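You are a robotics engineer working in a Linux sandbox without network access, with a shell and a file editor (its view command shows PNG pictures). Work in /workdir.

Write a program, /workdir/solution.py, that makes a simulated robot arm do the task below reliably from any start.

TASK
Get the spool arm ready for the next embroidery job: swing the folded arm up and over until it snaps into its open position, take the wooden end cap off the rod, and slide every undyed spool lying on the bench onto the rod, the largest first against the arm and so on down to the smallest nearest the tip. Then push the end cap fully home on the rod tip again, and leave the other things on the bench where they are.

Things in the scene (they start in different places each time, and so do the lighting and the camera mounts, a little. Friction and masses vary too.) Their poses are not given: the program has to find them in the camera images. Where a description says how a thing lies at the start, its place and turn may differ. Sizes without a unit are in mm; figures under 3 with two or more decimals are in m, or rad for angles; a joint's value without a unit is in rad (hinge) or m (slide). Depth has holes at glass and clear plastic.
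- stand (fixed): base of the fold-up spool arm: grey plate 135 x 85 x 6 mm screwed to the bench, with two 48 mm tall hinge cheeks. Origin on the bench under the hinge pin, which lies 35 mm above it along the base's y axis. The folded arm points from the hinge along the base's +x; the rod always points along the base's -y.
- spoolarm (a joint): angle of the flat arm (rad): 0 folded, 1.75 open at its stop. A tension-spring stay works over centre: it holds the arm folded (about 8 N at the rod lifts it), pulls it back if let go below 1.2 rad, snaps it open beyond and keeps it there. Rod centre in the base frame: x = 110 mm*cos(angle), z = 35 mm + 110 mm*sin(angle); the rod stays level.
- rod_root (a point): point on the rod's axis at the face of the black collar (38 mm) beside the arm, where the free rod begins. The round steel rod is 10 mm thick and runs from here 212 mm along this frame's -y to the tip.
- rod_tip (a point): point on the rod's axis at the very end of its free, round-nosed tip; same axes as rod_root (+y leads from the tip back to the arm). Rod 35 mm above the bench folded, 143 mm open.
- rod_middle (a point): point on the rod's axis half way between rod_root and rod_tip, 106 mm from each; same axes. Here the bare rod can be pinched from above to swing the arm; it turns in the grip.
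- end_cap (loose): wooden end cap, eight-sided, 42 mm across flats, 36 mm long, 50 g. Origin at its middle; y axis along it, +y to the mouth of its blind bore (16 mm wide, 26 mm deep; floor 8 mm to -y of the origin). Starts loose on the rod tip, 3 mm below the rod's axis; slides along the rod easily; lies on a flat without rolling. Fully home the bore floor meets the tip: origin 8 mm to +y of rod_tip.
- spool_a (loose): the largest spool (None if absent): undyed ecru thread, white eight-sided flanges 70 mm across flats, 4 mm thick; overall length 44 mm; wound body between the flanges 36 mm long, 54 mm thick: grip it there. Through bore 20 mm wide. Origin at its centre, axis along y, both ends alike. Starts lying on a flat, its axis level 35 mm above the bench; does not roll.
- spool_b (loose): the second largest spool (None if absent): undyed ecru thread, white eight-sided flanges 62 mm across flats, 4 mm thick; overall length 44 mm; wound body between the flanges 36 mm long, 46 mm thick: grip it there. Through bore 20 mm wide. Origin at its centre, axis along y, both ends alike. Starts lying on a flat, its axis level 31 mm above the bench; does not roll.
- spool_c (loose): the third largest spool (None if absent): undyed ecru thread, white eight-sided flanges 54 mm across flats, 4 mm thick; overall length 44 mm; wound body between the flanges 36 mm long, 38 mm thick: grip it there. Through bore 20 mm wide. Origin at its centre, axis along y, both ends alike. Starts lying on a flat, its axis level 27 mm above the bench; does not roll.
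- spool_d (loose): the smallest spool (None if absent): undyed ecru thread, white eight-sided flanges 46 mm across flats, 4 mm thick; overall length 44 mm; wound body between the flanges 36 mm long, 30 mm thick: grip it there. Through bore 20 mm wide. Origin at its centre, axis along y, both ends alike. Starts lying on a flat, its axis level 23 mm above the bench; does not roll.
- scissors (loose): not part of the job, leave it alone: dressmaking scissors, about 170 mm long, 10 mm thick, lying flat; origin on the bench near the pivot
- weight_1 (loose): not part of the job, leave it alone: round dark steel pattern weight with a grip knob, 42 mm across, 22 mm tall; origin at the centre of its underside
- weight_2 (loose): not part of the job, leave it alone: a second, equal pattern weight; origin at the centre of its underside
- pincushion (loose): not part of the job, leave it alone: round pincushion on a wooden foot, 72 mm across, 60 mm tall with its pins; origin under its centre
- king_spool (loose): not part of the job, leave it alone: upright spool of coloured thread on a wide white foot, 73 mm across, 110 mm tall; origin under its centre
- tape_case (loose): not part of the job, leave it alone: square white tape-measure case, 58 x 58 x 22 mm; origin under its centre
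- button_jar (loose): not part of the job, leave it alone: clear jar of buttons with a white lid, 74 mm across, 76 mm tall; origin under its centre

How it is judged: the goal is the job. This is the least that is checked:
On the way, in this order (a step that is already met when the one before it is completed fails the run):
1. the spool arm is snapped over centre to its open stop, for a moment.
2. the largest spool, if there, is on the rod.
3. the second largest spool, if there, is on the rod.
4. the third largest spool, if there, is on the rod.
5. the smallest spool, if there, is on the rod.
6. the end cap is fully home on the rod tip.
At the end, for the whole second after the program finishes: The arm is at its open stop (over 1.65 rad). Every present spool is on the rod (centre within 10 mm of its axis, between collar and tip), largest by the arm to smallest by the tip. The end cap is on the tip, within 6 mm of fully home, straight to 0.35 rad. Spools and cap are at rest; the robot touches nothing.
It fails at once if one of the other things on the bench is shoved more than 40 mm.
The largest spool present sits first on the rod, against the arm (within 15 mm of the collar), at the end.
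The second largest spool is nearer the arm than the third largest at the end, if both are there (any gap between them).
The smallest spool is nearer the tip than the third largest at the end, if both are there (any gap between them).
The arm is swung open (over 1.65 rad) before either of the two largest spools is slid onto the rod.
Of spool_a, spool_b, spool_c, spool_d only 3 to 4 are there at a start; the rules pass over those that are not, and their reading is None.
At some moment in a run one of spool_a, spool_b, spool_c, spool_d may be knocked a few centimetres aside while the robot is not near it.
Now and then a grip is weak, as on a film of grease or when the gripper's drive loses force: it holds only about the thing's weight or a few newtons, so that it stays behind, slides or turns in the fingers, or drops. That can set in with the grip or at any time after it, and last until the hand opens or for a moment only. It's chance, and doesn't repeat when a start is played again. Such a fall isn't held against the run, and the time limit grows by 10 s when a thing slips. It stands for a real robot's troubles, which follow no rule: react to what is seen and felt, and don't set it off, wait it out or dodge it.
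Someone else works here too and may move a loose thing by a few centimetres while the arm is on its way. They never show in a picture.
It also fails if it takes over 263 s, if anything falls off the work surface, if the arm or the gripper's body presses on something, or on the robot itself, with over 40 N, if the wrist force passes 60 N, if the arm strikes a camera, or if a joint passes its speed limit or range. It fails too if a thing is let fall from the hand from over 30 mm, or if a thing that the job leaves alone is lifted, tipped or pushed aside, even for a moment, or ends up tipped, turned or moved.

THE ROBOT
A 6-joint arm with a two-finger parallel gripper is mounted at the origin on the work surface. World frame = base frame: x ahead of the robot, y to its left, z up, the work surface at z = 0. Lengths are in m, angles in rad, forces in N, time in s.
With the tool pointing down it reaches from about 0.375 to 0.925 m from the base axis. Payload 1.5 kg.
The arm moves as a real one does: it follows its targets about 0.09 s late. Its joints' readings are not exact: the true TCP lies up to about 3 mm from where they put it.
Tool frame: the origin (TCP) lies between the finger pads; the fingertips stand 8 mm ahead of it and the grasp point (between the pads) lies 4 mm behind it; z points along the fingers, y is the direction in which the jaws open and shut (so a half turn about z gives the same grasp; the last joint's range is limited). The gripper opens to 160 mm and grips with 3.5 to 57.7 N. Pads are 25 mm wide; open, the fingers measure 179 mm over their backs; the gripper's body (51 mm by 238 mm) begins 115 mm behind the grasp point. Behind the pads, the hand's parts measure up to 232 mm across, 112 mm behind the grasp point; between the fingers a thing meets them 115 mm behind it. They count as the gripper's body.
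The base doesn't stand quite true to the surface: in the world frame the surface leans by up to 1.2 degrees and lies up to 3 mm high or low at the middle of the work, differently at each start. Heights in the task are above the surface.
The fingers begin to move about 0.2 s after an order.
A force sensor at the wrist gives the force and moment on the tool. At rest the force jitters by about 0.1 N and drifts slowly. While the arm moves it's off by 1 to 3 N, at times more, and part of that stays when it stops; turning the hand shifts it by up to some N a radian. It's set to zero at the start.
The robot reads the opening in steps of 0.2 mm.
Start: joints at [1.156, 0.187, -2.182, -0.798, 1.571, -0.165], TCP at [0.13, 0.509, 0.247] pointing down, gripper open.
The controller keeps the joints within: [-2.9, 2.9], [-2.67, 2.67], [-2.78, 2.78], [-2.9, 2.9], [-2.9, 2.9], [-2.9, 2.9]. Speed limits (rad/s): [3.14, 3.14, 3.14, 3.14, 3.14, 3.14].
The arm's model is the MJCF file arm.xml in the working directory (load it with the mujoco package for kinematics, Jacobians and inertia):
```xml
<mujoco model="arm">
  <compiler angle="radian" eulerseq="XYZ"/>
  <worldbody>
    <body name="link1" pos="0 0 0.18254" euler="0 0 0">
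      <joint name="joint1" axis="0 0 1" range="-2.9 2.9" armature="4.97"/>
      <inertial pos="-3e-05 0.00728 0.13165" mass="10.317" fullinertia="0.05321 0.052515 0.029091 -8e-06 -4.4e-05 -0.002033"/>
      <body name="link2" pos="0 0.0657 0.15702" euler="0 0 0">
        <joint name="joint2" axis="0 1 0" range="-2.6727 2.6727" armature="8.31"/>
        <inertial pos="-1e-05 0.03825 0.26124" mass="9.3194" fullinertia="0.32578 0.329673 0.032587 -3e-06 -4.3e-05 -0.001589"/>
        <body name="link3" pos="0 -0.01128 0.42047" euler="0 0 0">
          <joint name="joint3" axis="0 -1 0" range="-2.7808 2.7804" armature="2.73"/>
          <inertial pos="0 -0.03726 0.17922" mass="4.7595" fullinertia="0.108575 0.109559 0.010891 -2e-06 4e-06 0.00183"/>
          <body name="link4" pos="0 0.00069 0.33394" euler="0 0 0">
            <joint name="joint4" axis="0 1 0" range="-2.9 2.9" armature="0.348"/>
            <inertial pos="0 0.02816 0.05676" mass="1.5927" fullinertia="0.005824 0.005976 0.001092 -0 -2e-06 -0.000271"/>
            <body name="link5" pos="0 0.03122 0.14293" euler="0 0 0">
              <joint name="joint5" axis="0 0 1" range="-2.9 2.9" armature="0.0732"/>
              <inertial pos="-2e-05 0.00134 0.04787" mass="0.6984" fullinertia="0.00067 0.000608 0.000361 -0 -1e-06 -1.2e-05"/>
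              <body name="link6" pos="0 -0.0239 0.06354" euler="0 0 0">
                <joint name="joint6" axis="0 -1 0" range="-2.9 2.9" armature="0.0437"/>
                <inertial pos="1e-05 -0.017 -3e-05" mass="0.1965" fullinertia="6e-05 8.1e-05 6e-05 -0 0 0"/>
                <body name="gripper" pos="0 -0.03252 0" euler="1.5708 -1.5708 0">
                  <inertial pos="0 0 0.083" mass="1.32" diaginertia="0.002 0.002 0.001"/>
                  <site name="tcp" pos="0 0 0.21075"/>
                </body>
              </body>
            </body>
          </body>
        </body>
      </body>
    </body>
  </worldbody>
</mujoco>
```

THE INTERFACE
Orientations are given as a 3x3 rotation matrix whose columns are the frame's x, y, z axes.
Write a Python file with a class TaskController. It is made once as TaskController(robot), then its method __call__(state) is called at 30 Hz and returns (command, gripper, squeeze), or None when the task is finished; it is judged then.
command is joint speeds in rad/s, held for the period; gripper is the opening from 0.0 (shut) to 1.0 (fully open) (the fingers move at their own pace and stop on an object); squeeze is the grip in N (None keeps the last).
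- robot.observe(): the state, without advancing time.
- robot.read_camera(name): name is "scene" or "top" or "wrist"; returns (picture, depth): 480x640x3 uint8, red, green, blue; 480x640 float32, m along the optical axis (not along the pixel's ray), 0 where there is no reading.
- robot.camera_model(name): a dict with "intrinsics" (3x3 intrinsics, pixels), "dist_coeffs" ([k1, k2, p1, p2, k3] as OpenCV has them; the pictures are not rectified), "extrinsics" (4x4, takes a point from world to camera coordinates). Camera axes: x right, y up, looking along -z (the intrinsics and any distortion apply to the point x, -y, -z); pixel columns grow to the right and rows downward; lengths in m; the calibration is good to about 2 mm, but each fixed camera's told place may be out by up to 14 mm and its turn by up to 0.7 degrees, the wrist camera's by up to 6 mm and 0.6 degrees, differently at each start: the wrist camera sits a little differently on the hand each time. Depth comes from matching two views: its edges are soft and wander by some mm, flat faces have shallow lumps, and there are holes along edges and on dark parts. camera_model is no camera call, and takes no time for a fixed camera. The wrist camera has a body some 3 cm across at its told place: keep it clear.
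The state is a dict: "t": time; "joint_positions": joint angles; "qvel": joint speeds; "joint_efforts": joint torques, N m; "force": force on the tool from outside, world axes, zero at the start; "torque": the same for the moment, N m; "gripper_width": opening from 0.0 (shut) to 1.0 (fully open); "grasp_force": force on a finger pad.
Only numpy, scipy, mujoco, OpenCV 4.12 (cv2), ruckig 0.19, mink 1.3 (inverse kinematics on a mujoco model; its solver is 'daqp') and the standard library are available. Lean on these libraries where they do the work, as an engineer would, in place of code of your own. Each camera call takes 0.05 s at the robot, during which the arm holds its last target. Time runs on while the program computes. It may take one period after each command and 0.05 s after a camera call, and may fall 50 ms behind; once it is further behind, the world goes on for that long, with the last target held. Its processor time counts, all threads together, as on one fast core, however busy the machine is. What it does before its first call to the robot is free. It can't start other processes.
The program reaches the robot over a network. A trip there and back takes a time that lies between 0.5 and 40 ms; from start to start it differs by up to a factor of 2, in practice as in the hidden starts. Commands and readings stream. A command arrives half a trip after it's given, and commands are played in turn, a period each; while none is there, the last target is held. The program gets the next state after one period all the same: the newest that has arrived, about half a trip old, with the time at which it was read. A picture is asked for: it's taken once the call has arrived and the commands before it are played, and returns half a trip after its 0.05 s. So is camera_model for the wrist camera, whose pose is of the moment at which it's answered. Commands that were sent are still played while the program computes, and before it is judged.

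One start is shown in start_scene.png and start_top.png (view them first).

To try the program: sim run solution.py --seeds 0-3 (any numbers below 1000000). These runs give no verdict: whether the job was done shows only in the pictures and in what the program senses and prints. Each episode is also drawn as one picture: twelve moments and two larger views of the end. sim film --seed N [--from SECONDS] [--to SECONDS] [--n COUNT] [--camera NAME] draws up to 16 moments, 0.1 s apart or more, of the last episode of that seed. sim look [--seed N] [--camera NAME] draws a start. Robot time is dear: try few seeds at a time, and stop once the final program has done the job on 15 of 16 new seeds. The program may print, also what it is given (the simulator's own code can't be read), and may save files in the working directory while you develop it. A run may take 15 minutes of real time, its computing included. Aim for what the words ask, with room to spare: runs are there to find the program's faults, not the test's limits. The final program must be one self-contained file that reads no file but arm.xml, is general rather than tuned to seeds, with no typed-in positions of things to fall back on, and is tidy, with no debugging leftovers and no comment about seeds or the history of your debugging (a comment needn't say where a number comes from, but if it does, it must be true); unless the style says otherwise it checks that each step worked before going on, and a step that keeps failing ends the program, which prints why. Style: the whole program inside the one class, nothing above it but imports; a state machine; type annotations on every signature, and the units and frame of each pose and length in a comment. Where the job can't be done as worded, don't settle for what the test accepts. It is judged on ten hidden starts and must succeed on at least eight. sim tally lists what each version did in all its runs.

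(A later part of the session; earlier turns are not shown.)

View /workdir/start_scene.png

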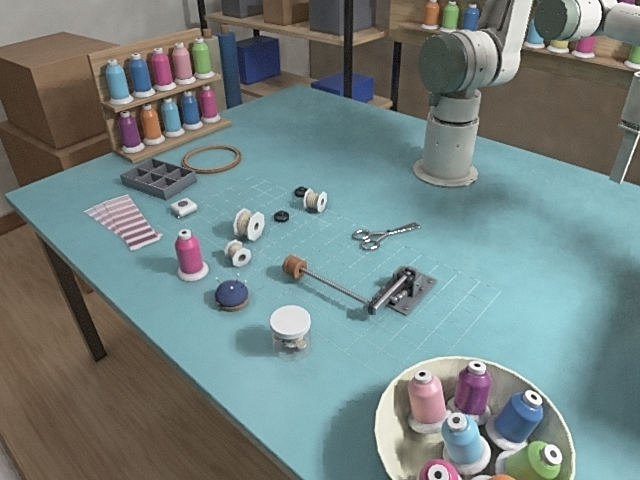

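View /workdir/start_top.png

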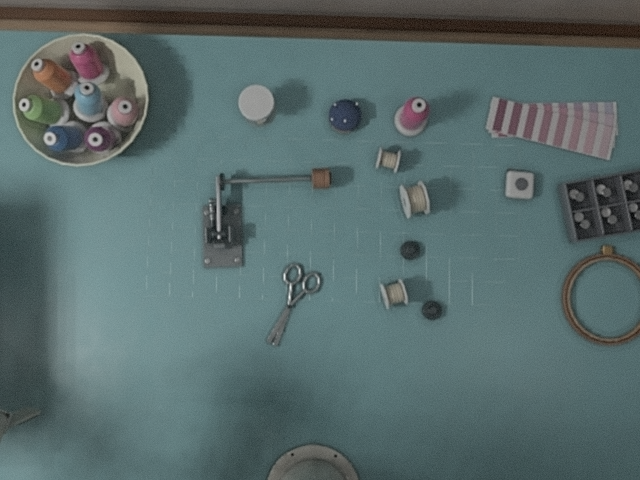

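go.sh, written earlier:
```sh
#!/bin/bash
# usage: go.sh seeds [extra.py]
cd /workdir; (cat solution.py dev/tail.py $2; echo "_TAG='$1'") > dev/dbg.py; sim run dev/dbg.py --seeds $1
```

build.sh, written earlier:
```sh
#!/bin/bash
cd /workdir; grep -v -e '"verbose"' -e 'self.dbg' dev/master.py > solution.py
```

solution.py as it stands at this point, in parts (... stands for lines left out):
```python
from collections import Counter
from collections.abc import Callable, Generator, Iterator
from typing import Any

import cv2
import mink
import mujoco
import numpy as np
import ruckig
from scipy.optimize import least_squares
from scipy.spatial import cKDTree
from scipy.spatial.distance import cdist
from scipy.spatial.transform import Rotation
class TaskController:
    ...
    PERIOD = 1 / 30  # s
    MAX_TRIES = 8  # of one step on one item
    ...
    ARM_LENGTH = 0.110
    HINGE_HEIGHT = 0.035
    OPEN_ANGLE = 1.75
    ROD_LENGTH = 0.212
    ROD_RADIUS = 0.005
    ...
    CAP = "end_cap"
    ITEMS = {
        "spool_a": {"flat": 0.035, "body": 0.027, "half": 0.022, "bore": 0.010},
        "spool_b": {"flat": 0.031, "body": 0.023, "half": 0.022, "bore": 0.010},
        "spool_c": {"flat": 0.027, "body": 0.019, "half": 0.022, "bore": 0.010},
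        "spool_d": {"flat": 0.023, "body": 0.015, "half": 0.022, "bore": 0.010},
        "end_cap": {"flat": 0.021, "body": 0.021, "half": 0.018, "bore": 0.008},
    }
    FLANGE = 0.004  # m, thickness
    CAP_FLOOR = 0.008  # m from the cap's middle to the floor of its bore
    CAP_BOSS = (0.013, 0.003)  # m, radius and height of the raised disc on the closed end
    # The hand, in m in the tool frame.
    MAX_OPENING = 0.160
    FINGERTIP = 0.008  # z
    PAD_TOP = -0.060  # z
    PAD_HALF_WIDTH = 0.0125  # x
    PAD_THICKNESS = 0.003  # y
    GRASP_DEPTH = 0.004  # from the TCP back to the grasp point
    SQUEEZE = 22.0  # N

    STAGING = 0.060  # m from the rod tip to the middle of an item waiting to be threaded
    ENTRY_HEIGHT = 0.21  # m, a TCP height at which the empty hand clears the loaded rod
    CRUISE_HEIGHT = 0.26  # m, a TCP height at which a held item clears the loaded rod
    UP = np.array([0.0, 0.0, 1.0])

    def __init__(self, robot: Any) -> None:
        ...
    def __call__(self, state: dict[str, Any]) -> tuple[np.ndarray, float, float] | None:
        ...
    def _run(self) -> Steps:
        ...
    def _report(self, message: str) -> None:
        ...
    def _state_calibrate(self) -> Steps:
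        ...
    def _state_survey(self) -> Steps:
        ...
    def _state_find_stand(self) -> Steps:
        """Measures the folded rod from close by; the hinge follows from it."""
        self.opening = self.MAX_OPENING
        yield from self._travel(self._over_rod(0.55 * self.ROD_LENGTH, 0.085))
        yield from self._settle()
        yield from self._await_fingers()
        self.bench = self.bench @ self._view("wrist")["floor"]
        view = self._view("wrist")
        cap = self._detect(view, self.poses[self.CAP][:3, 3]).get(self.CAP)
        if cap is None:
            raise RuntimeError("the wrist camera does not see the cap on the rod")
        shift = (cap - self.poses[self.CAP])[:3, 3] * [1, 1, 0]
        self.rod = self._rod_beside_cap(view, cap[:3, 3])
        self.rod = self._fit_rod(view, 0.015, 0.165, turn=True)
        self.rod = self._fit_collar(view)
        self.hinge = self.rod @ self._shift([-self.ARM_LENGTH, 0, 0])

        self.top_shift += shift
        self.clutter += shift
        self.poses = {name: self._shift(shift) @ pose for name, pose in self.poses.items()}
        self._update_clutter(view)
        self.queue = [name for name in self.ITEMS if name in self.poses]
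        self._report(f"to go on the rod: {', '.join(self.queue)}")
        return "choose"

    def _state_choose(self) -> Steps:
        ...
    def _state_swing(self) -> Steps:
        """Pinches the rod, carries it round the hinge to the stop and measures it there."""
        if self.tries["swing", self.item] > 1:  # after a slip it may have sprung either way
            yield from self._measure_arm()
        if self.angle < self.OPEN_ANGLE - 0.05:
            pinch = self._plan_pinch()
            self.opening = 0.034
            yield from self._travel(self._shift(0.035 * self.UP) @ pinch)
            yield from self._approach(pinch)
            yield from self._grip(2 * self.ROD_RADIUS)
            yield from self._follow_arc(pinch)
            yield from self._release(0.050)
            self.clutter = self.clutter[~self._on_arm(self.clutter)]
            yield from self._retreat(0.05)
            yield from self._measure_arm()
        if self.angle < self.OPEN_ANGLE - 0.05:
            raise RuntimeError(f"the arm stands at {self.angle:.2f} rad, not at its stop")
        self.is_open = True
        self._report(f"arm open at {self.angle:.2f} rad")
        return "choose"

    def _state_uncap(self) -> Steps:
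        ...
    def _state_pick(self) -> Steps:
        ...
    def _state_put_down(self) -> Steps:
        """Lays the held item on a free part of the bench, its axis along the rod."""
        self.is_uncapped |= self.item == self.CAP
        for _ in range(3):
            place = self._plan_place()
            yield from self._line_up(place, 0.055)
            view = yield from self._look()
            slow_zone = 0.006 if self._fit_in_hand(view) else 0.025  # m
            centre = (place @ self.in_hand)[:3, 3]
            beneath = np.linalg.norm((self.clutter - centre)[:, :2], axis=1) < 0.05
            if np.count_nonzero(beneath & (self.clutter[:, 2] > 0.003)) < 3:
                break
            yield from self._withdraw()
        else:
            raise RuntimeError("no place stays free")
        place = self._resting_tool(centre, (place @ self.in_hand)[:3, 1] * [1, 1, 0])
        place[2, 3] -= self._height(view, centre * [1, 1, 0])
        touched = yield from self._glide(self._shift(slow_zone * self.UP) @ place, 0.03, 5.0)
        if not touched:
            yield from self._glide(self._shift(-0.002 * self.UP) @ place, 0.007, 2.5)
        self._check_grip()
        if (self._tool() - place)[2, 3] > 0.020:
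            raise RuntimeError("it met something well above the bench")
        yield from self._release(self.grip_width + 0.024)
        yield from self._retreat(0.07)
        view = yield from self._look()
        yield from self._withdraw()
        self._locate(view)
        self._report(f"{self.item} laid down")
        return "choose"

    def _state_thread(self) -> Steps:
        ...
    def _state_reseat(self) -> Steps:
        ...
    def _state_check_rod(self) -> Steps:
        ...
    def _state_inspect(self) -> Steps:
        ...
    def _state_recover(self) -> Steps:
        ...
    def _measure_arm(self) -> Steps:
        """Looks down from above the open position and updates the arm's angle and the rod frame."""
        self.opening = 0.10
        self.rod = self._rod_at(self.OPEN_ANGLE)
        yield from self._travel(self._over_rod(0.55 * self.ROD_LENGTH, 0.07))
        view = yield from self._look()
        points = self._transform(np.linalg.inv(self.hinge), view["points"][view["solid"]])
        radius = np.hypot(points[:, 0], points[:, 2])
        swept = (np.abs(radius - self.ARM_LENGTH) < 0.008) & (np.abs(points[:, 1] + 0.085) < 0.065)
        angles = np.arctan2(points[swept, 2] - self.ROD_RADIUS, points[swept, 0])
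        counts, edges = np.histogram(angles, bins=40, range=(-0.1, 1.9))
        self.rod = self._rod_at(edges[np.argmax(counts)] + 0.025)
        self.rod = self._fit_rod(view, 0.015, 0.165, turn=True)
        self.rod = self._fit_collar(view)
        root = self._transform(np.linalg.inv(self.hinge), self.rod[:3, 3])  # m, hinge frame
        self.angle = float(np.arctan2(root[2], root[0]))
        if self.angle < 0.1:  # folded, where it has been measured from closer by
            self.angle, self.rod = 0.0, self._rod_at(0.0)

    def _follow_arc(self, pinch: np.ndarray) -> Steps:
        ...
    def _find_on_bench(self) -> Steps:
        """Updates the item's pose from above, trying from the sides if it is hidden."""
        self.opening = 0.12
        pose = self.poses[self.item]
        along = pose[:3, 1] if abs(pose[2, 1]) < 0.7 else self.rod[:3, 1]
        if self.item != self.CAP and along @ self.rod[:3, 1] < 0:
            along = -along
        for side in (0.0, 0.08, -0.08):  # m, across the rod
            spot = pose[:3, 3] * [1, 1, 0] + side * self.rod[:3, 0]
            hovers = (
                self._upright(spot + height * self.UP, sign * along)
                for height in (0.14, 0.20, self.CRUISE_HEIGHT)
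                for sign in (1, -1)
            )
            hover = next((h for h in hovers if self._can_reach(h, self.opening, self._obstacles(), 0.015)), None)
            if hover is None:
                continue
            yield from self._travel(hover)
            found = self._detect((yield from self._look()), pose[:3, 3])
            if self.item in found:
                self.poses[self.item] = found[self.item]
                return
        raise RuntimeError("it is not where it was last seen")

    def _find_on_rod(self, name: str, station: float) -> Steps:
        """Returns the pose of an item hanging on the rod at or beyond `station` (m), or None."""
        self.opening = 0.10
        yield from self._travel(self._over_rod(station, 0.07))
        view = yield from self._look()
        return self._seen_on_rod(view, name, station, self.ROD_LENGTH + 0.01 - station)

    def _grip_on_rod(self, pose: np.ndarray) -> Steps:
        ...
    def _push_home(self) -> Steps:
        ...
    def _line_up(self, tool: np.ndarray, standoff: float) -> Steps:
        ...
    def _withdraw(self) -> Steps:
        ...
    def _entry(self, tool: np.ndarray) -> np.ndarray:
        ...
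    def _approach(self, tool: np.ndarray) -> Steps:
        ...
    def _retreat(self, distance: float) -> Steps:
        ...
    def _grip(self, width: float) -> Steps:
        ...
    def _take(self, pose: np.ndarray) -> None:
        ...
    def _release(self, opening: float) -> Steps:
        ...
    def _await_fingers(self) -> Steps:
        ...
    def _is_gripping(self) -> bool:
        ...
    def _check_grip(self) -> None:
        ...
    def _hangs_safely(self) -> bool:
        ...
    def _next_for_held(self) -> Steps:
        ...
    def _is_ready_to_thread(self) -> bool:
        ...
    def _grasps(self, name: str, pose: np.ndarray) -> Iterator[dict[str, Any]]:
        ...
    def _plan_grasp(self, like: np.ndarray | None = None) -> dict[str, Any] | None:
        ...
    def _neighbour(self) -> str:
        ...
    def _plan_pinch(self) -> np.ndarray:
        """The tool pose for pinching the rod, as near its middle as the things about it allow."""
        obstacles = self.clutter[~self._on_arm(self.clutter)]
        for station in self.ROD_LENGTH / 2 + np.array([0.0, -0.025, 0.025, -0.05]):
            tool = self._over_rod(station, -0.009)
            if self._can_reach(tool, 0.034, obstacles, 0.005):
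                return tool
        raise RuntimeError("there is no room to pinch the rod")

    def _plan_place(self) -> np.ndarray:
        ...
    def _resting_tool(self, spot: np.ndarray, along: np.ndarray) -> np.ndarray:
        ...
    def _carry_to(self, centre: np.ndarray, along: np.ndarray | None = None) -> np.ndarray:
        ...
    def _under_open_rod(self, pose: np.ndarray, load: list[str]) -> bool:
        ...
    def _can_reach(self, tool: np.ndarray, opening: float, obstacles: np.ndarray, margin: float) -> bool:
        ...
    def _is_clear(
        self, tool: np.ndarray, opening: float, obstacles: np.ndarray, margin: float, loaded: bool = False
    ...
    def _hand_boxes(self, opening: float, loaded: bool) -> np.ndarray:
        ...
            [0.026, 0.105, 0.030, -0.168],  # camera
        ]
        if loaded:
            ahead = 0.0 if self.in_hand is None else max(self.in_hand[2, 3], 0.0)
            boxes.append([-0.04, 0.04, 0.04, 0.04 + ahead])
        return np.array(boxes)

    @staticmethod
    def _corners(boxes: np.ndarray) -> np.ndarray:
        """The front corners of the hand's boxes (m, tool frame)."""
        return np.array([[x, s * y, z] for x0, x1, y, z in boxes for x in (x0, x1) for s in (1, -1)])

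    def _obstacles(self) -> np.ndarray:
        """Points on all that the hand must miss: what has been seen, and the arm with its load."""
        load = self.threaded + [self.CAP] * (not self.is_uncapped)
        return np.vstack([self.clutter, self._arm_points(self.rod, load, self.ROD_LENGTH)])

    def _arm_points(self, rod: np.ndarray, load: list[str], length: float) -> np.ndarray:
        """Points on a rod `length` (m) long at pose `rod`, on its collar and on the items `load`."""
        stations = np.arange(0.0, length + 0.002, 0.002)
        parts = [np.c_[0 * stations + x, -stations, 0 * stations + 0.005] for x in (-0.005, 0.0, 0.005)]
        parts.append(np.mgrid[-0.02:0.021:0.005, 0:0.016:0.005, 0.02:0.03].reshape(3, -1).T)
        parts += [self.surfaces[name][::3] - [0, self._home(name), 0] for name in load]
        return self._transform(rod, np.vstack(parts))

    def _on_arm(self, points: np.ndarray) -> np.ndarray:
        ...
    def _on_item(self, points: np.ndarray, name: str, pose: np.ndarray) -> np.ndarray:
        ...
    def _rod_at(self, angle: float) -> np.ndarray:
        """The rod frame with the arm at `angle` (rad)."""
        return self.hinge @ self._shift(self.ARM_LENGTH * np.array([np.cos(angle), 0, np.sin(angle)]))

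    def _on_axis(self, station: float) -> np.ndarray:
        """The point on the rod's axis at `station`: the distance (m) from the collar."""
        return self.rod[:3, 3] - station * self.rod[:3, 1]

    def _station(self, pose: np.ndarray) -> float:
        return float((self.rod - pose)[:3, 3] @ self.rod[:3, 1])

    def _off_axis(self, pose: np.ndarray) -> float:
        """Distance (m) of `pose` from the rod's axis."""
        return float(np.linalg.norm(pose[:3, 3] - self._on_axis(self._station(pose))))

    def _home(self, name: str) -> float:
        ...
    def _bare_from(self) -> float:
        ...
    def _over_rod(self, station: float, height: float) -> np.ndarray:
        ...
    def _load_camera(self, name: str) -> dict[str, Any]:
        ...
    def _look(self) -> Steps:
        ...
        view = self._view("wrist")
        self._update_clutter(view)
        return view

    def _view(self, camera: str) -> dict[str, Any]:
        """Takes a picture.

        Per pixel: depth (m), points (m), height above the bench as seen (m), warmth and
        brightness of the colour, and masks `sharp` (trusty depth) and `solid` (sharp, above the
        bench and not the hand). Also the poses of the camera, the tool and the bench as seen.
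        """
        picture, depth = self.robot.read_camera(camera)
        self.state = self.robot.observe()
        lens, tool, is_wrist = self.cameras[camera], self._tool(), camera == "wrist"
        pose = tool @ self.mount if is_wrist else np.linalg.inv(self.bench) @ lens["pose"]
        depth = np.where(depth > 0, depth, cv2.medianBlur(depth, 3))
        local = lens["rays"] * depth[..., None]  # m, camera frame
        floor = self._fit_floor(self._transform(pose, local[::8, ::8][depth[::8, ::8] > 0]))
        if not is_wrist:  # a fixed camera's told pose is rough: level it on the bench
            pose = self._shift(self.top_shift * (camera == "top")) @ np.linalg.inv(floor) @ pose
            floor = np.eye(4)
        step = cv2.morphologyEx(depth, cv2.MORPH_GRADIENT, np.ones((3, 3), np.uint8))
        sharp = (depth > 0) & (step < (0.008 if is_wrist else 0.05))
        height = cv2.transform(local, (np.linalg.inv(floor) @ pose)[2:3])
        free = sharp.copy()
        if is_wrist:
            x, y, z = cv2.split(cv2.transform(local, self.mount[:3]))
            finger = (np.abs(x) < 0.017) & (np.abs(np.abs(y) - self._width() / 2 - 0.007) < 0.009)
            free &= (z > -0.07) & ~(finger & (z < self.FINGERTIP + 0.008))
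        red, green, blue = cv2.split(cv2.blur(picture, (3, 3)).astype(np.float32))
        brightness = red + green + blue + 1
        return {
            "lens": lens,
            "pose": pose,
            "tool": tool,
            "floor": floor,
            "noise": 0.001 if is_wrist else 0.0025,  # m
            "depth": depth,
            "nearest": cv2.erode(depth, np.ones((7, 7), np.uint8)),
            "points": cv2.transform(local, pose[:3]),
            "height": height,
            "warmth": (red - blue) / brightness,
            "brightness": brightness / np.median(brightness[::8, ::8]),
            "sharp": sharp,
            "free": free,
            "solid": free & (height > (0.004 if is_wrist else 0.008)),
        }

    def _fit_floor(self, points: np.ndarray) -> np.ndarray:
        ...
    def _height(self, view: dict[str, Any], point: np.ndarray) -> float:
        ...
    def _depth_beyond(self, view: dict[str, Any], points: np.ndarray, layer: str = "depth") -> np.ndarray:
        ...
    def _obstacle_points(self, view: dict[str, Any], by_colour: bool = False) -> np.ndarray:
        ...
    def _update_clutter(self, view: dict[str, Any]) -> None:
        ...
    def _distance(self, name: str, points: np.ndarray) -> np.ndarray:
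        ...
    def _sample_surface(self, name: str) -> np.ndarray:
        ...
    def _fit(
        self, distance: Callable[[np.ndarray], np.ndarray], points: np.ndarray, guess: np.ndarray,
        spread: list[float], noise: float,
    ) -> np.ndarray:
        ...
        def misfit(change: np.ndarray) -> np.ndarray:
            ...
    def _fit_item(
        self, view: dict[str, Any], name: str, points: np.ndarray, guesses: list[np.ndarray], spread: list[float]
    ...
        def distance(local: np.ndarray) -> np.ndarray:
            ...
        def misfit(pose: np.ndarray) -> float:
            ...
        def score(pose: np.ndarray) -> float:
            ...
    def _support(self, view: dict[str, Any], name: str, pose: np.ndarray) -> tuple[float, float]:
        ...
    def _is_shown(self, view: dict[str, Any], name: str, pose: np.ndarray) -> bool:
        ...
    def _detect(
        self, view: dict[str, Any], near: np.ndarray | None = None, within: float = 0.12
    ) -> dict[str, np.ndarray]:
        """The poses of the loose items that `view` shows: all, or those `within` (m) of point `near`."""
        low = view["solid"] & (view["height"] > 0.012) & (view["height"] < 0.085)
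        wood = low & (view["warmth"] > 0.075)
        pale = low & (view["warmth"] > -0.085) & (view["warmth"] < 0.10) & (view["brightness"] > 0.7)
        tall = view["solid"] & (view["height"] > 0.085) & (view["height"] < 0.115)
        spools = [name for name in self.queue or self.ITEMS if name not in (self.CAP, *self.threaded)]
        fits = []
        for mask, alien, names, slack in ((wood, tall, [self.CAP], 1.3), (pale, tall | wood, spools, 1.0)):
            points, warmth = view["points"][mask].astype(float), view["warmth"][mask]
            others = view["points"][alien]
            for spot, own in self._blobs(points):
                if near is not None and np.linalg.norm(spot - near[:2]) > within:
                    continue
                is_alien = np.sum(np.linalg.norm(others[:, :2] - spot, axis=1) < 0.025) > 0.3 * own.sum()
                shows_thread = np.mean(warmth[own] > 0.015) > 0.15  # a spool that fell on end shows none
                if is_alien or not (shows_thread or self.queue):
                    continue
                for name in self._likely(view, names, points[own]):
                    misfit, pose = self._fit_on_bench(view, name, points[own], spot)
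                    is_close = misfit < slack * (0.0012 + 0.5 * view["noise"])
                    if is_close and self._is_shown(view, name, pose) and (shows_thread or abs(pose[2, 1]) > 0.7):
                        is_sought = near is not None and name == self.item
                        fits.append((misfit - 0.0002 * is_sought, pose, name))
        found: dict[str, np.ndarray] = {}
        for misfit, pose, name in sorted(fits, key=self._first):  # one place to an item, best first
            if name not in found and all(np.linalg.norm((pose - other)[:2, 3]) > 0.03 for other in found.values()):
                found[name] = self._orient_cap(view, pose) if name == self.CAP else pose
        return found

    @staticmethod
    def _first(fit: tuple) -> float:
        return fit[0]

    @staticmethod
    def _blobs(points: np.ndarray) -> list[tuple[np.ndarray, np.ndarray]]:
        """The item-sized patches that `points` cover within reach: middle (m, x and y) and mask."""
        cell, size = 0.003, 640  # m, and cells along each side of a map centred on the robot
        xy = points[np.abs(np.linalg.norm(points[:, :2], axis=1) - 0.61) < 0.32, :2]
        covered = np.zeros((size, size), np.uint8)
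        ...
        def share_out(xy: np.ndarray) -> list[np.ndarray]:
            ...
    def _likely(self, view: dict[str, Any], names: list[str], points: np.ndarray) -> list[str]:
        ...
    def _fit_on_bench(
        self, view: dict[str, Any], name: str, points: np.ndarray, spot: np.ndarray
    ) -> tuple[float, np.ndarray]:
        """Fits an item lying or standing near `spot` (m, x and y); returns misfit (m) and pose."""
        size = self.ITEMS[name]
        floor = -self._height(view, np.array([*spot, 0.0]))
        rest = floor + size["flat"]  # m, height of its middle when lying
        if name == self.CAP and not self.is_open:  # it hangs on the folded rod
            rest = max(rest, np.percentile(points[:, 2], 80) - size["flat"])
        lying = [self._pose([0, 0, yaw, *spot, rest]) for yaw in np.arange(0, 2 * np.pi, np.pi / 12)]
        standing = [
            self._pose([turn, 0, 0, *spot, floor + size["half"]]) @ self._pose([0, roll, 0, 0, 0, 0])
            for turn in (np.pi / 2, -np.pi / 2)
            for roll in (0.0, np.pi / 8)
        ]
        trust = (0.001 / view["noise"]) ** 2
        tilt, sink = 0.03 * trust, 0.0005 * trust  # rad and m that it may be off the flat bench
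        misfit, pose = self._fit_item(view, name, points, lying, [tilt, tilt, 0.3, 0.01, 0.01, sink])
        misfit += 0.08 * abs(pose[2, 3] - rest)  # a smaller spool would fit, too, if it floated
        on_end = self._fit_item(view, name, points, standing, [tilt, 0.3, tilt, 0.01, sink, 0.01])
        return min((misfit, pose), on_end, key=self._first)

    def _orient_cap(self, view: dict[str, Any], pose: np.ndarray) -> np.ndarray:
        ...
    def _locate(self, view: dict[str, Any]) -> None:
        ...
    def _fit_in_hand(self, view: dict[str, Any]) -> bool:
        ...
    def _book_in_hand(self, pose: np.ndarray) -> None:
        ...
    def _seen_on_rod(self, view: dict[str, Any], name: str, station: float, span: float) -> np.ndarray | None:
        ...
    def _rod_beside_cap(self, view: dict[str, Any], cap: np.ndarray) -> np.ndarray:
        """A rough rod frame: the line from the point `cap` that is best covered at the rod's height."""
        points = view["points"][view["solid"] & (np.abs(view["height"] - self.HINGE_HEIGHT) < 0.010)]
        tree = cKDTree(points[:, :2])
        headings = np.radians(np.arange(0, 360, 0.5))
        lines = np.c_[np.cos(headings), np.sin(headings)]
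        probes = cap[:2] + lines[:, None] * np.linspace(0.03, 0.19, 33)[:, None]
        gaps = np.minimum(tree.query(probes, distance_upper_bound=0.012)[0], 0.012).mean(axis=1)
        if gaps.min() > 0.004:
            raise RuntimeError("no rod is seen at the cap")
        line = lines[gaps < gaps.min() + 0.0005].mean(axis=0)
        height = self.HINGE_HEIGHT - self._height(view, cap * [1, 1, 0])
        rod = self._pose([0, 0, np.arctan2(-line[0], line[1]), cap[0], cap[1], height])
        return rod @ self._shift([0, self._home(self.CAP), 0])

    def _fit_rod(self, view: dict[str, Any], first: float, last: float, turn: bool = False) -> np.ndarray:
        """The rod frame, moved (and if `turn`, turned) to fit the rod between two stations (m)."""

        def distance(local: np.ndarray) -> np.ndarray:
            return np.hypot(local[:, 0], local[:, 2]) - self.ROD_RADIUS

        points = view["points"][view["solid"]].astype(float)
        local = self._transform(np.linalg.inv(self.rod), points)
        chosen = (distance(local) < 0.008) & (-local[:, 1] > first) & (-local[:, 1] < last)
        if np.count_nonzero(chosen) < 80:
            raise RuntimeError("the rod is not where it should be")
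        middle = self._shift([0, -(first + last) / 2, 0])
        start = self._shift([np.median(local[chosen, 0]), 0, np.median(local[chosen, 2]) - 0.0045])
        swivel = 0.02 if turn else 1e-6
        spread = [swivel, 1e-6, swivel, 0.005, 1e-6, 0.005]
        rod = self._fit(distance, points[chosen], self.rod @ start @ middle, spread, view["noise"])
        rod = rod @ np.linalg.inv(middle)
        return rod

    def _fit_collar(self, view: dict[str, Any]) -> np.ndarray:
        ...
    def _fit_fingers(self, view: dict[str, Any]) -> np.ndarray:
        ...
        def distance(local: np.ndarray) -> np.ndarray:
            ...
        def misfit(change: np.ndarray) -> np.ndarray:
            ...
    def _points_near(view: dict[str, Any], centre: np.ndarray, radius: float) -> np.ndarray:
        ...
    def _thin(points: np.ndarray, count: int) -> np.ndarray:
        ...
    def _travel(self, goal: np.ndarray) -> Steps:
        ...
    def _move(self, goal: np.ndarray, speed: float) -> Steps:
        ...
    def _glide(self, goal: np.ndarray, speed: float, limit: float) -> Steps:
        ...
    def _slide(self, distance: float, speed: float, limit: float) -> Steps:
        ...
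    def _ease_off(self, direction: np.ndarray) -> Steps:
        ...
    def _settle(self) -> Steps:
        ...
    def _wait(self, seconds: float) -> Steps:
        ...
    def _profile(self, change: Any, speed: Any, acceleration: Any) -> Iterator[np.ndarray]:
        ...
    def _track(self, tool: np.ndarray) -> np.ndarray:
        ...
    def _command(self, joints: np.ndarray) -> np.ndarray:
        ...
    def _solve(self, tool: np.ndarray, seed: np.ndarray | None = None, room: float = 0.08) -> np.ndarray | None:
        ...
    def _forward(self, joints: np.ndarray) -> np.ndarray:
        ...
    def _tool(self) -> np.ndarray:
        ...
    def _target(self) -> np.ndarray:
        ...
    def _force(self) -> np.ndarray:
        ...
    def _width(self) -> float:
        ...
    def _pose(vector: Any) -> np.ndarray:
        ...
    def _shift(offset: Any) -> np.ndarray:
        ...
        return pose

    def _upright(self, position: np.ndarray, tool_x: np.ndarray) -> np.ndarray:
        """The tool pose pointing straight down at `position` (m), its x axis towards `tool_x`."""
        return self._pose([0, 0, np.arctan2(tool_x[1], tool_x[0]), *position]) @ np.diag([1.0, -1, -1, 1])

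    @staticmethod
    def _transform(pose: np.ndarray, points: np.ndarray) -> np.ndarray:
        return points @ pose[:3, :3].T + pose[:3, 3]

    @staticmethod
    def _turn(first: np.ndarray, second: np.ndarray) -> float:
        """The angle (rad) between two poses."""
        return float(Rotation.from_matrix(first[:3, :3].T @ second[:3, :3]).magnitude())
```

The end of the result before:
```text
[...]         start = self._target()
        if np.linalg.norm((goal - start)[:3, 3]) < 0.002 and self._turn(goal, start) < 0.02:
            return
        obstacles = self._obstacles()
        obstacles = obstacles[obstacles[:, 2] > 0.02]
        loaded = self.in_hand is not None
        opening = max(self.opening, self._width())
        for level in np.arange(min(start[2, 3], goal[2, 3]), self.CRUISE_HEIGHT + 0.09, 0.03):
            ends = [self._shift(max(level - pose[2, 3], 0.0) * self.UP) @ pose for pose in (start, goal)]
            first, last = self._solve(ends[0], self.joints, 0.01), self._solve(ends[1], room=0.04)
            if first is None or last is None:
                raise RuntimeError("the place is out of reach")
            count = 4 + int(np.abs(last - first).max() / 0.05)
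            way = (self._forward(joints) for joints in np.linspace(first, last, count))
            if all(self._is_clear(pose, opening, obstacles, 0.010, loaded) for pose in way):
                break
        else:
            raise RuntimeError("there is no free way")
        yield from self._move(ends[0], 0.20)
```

```bash
cd /workdir; python - <<'E'
s=open('dev/master.py').read()
def rep(a,b,n=1):
    global s
    assert s.count(a)>=1,a
    s=s.replace(a,b)
rep('''    @staticmethod
    def _first(fit: tuple) -> float:
        return fit[0]

''','')
rep("key=self._first","key=itemgetter(0)")
rep("from typing import Any","from operator import itemgetter\nfrom typing import Any")
rep('''        Per pixel: depth (m), points (m), height above the bench as seen (m), warmth and
        brightness of the colour, and masks `sharp` (trusty depth) and `solid` (sharp, above the
        bench and not the hand). Also the poses of the camera, the tool and the bench as seen.''','''        Per pixel: depth and the nearest depth close by (m), points (m), height above the bench
        as seen (m), warmth and brightness of the colour, and the masks `sharp` (trusty depth),
        `free` (sharp and not the hand) and `solid` (free and above the bench). Also the poses
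        of the camera, the tool and the bench as seen.''')
rep('''        rod = rod @ np.linalg.inv(middle)
        if getattr(self, "verbose", 0): print("   rod", (rod[:3,3]''','''        if getattr(self, "verbose", 0): print("   rod", (rod[:3,3]''')
rep('''        return rod

    def _fit_collar''','''        return rod @ np.linalg.inv(middle)

    def _fit_collar''')
rep('''    def _station(self, pose: np.ndarray) -> float:
''','''    def _station(self, pose: np.ndarray) -> float:
        """Distance (m) of `pose` along the rod from the collar."""
''')
rep('''    def _transform(pose: np.ndarray, points: np.ndarray) -> np.ndarray:
''','''    def _transform(pose: np.ndarray, points: np.ndarray) -> np.ndarray:
        """`points` (m), given in the frame at `pose`, in the frame that `pose` is given in."""
''')
rep('''        parts = [np.c_[0 * stations + x, -stations, 0 * stations + 0.005] for x in (-0.005, 0.0, 0.005)]
        parts.append(np.mgrid[-0.02:0.021:0.005, 0:0.016:0.005, 0.02:0.03].reshape(3, -1).T)''','''        parts = [np.outer(stations, [0, -1, 0]) + [k * self.ROD_RADIUS, 0, self.ROD_RADIUS] for k in (-1, 0, 1)]
        parts.append(np.mgrid[-0.02:0.021:0.005, 0:0.016:0.005, 0.02:0.03].reshape(3, -1).T)  # the collar's top''')
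rep("        for misfit, pose, name in sorted(fits","        for _, pose, name in sorted(fits")
rep('print("   cand", name, round(misfit*1000,2)','print("   cand", name, round(_*1000,2)')
rep("            place = self._plan_place()\n","            place = self._plan_place()  # tool pose\n")
rep("            pinch = self._plan_pinch()\n","            pinch = self._plan_pinch()  # tool pose\n")
rep("            self.opening = 0.034\n","            self.opening = self.PINCH_OPENING\n")
rep("self._can_reach(tool, 0.034,","self._can_reach(tool, self.PINCH_OPENING,")
rep("    SQUEEZE = 22.0  # N","    PINCH_OPENING = 0.034  # y, for coming down over the rod\n    SQUEEZE = 22.0  # N")
rep("        self.opening = 0.10\n","        self.opening = self.LOOK_OPENING\n")
rep("        self.opening = 0.12\n","        self.opening = self.LOOK_OPENING\n")
rep("    SQUEEZE = 22.0  # N","    LOOK_OPENING = 0.110  # y, leaves the camera a view between the fingers\n    SQUEEZE = 22.0  # N")
rep("        shift = (cap - self.poses[self.CAP])[:3, 3] * [1, 1, 0]\n","        shift = (cap - self.poses[self.CAP])[:3, 3] * [1, 1, 0]  # m, the top camera's error\n")
open('dev/master.py','w').write(s)
E
dev/build.sh
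cat > dev/inj4.py <<'E'
_B2=TaskController
class TaskController(_B2):
    """bumps the shut fingers on the bench at approach speed"""
    def _state_find_stand(s):
        s.opening=0.; t=s._target(); yield from s._travel(s._upright(np.array([.42,.33,.04]),np.array([0,1,0]))); yield from s._settle()
        print((yield from s._glide(s._shift([0,0,-.05])@s._target(),.025,5.)), s._tool()[:3,3]); yield from s._retreat(.05)
        return 'done'
E
dev/go.sh 1-3 dev/inj4.py | grep -e peaks -e True -e False -e Trace -e failed
```

```text
  peaks (forces smoothed over 0.04 s; joint_speed as a share of its limit): {'wrist_N': 36.54, 'joint_speed': 0.35}
    True [0.4274 0.3337 0.0094]
  peaks (forces smoothed over 0.04 s; joint_speed as a share of its limit): {'wrist_N': 30.65, 'joint_speed': 0.34}
    True [0.4257 0.333  0.01  ]
  peaks (forces smoothed over 0.04 s; joint_speed as a share of its limit): {'wrist_N': 24.41, 'joint_speed': 0.33}
    True [0.4255 0.3334 0.0095]
```

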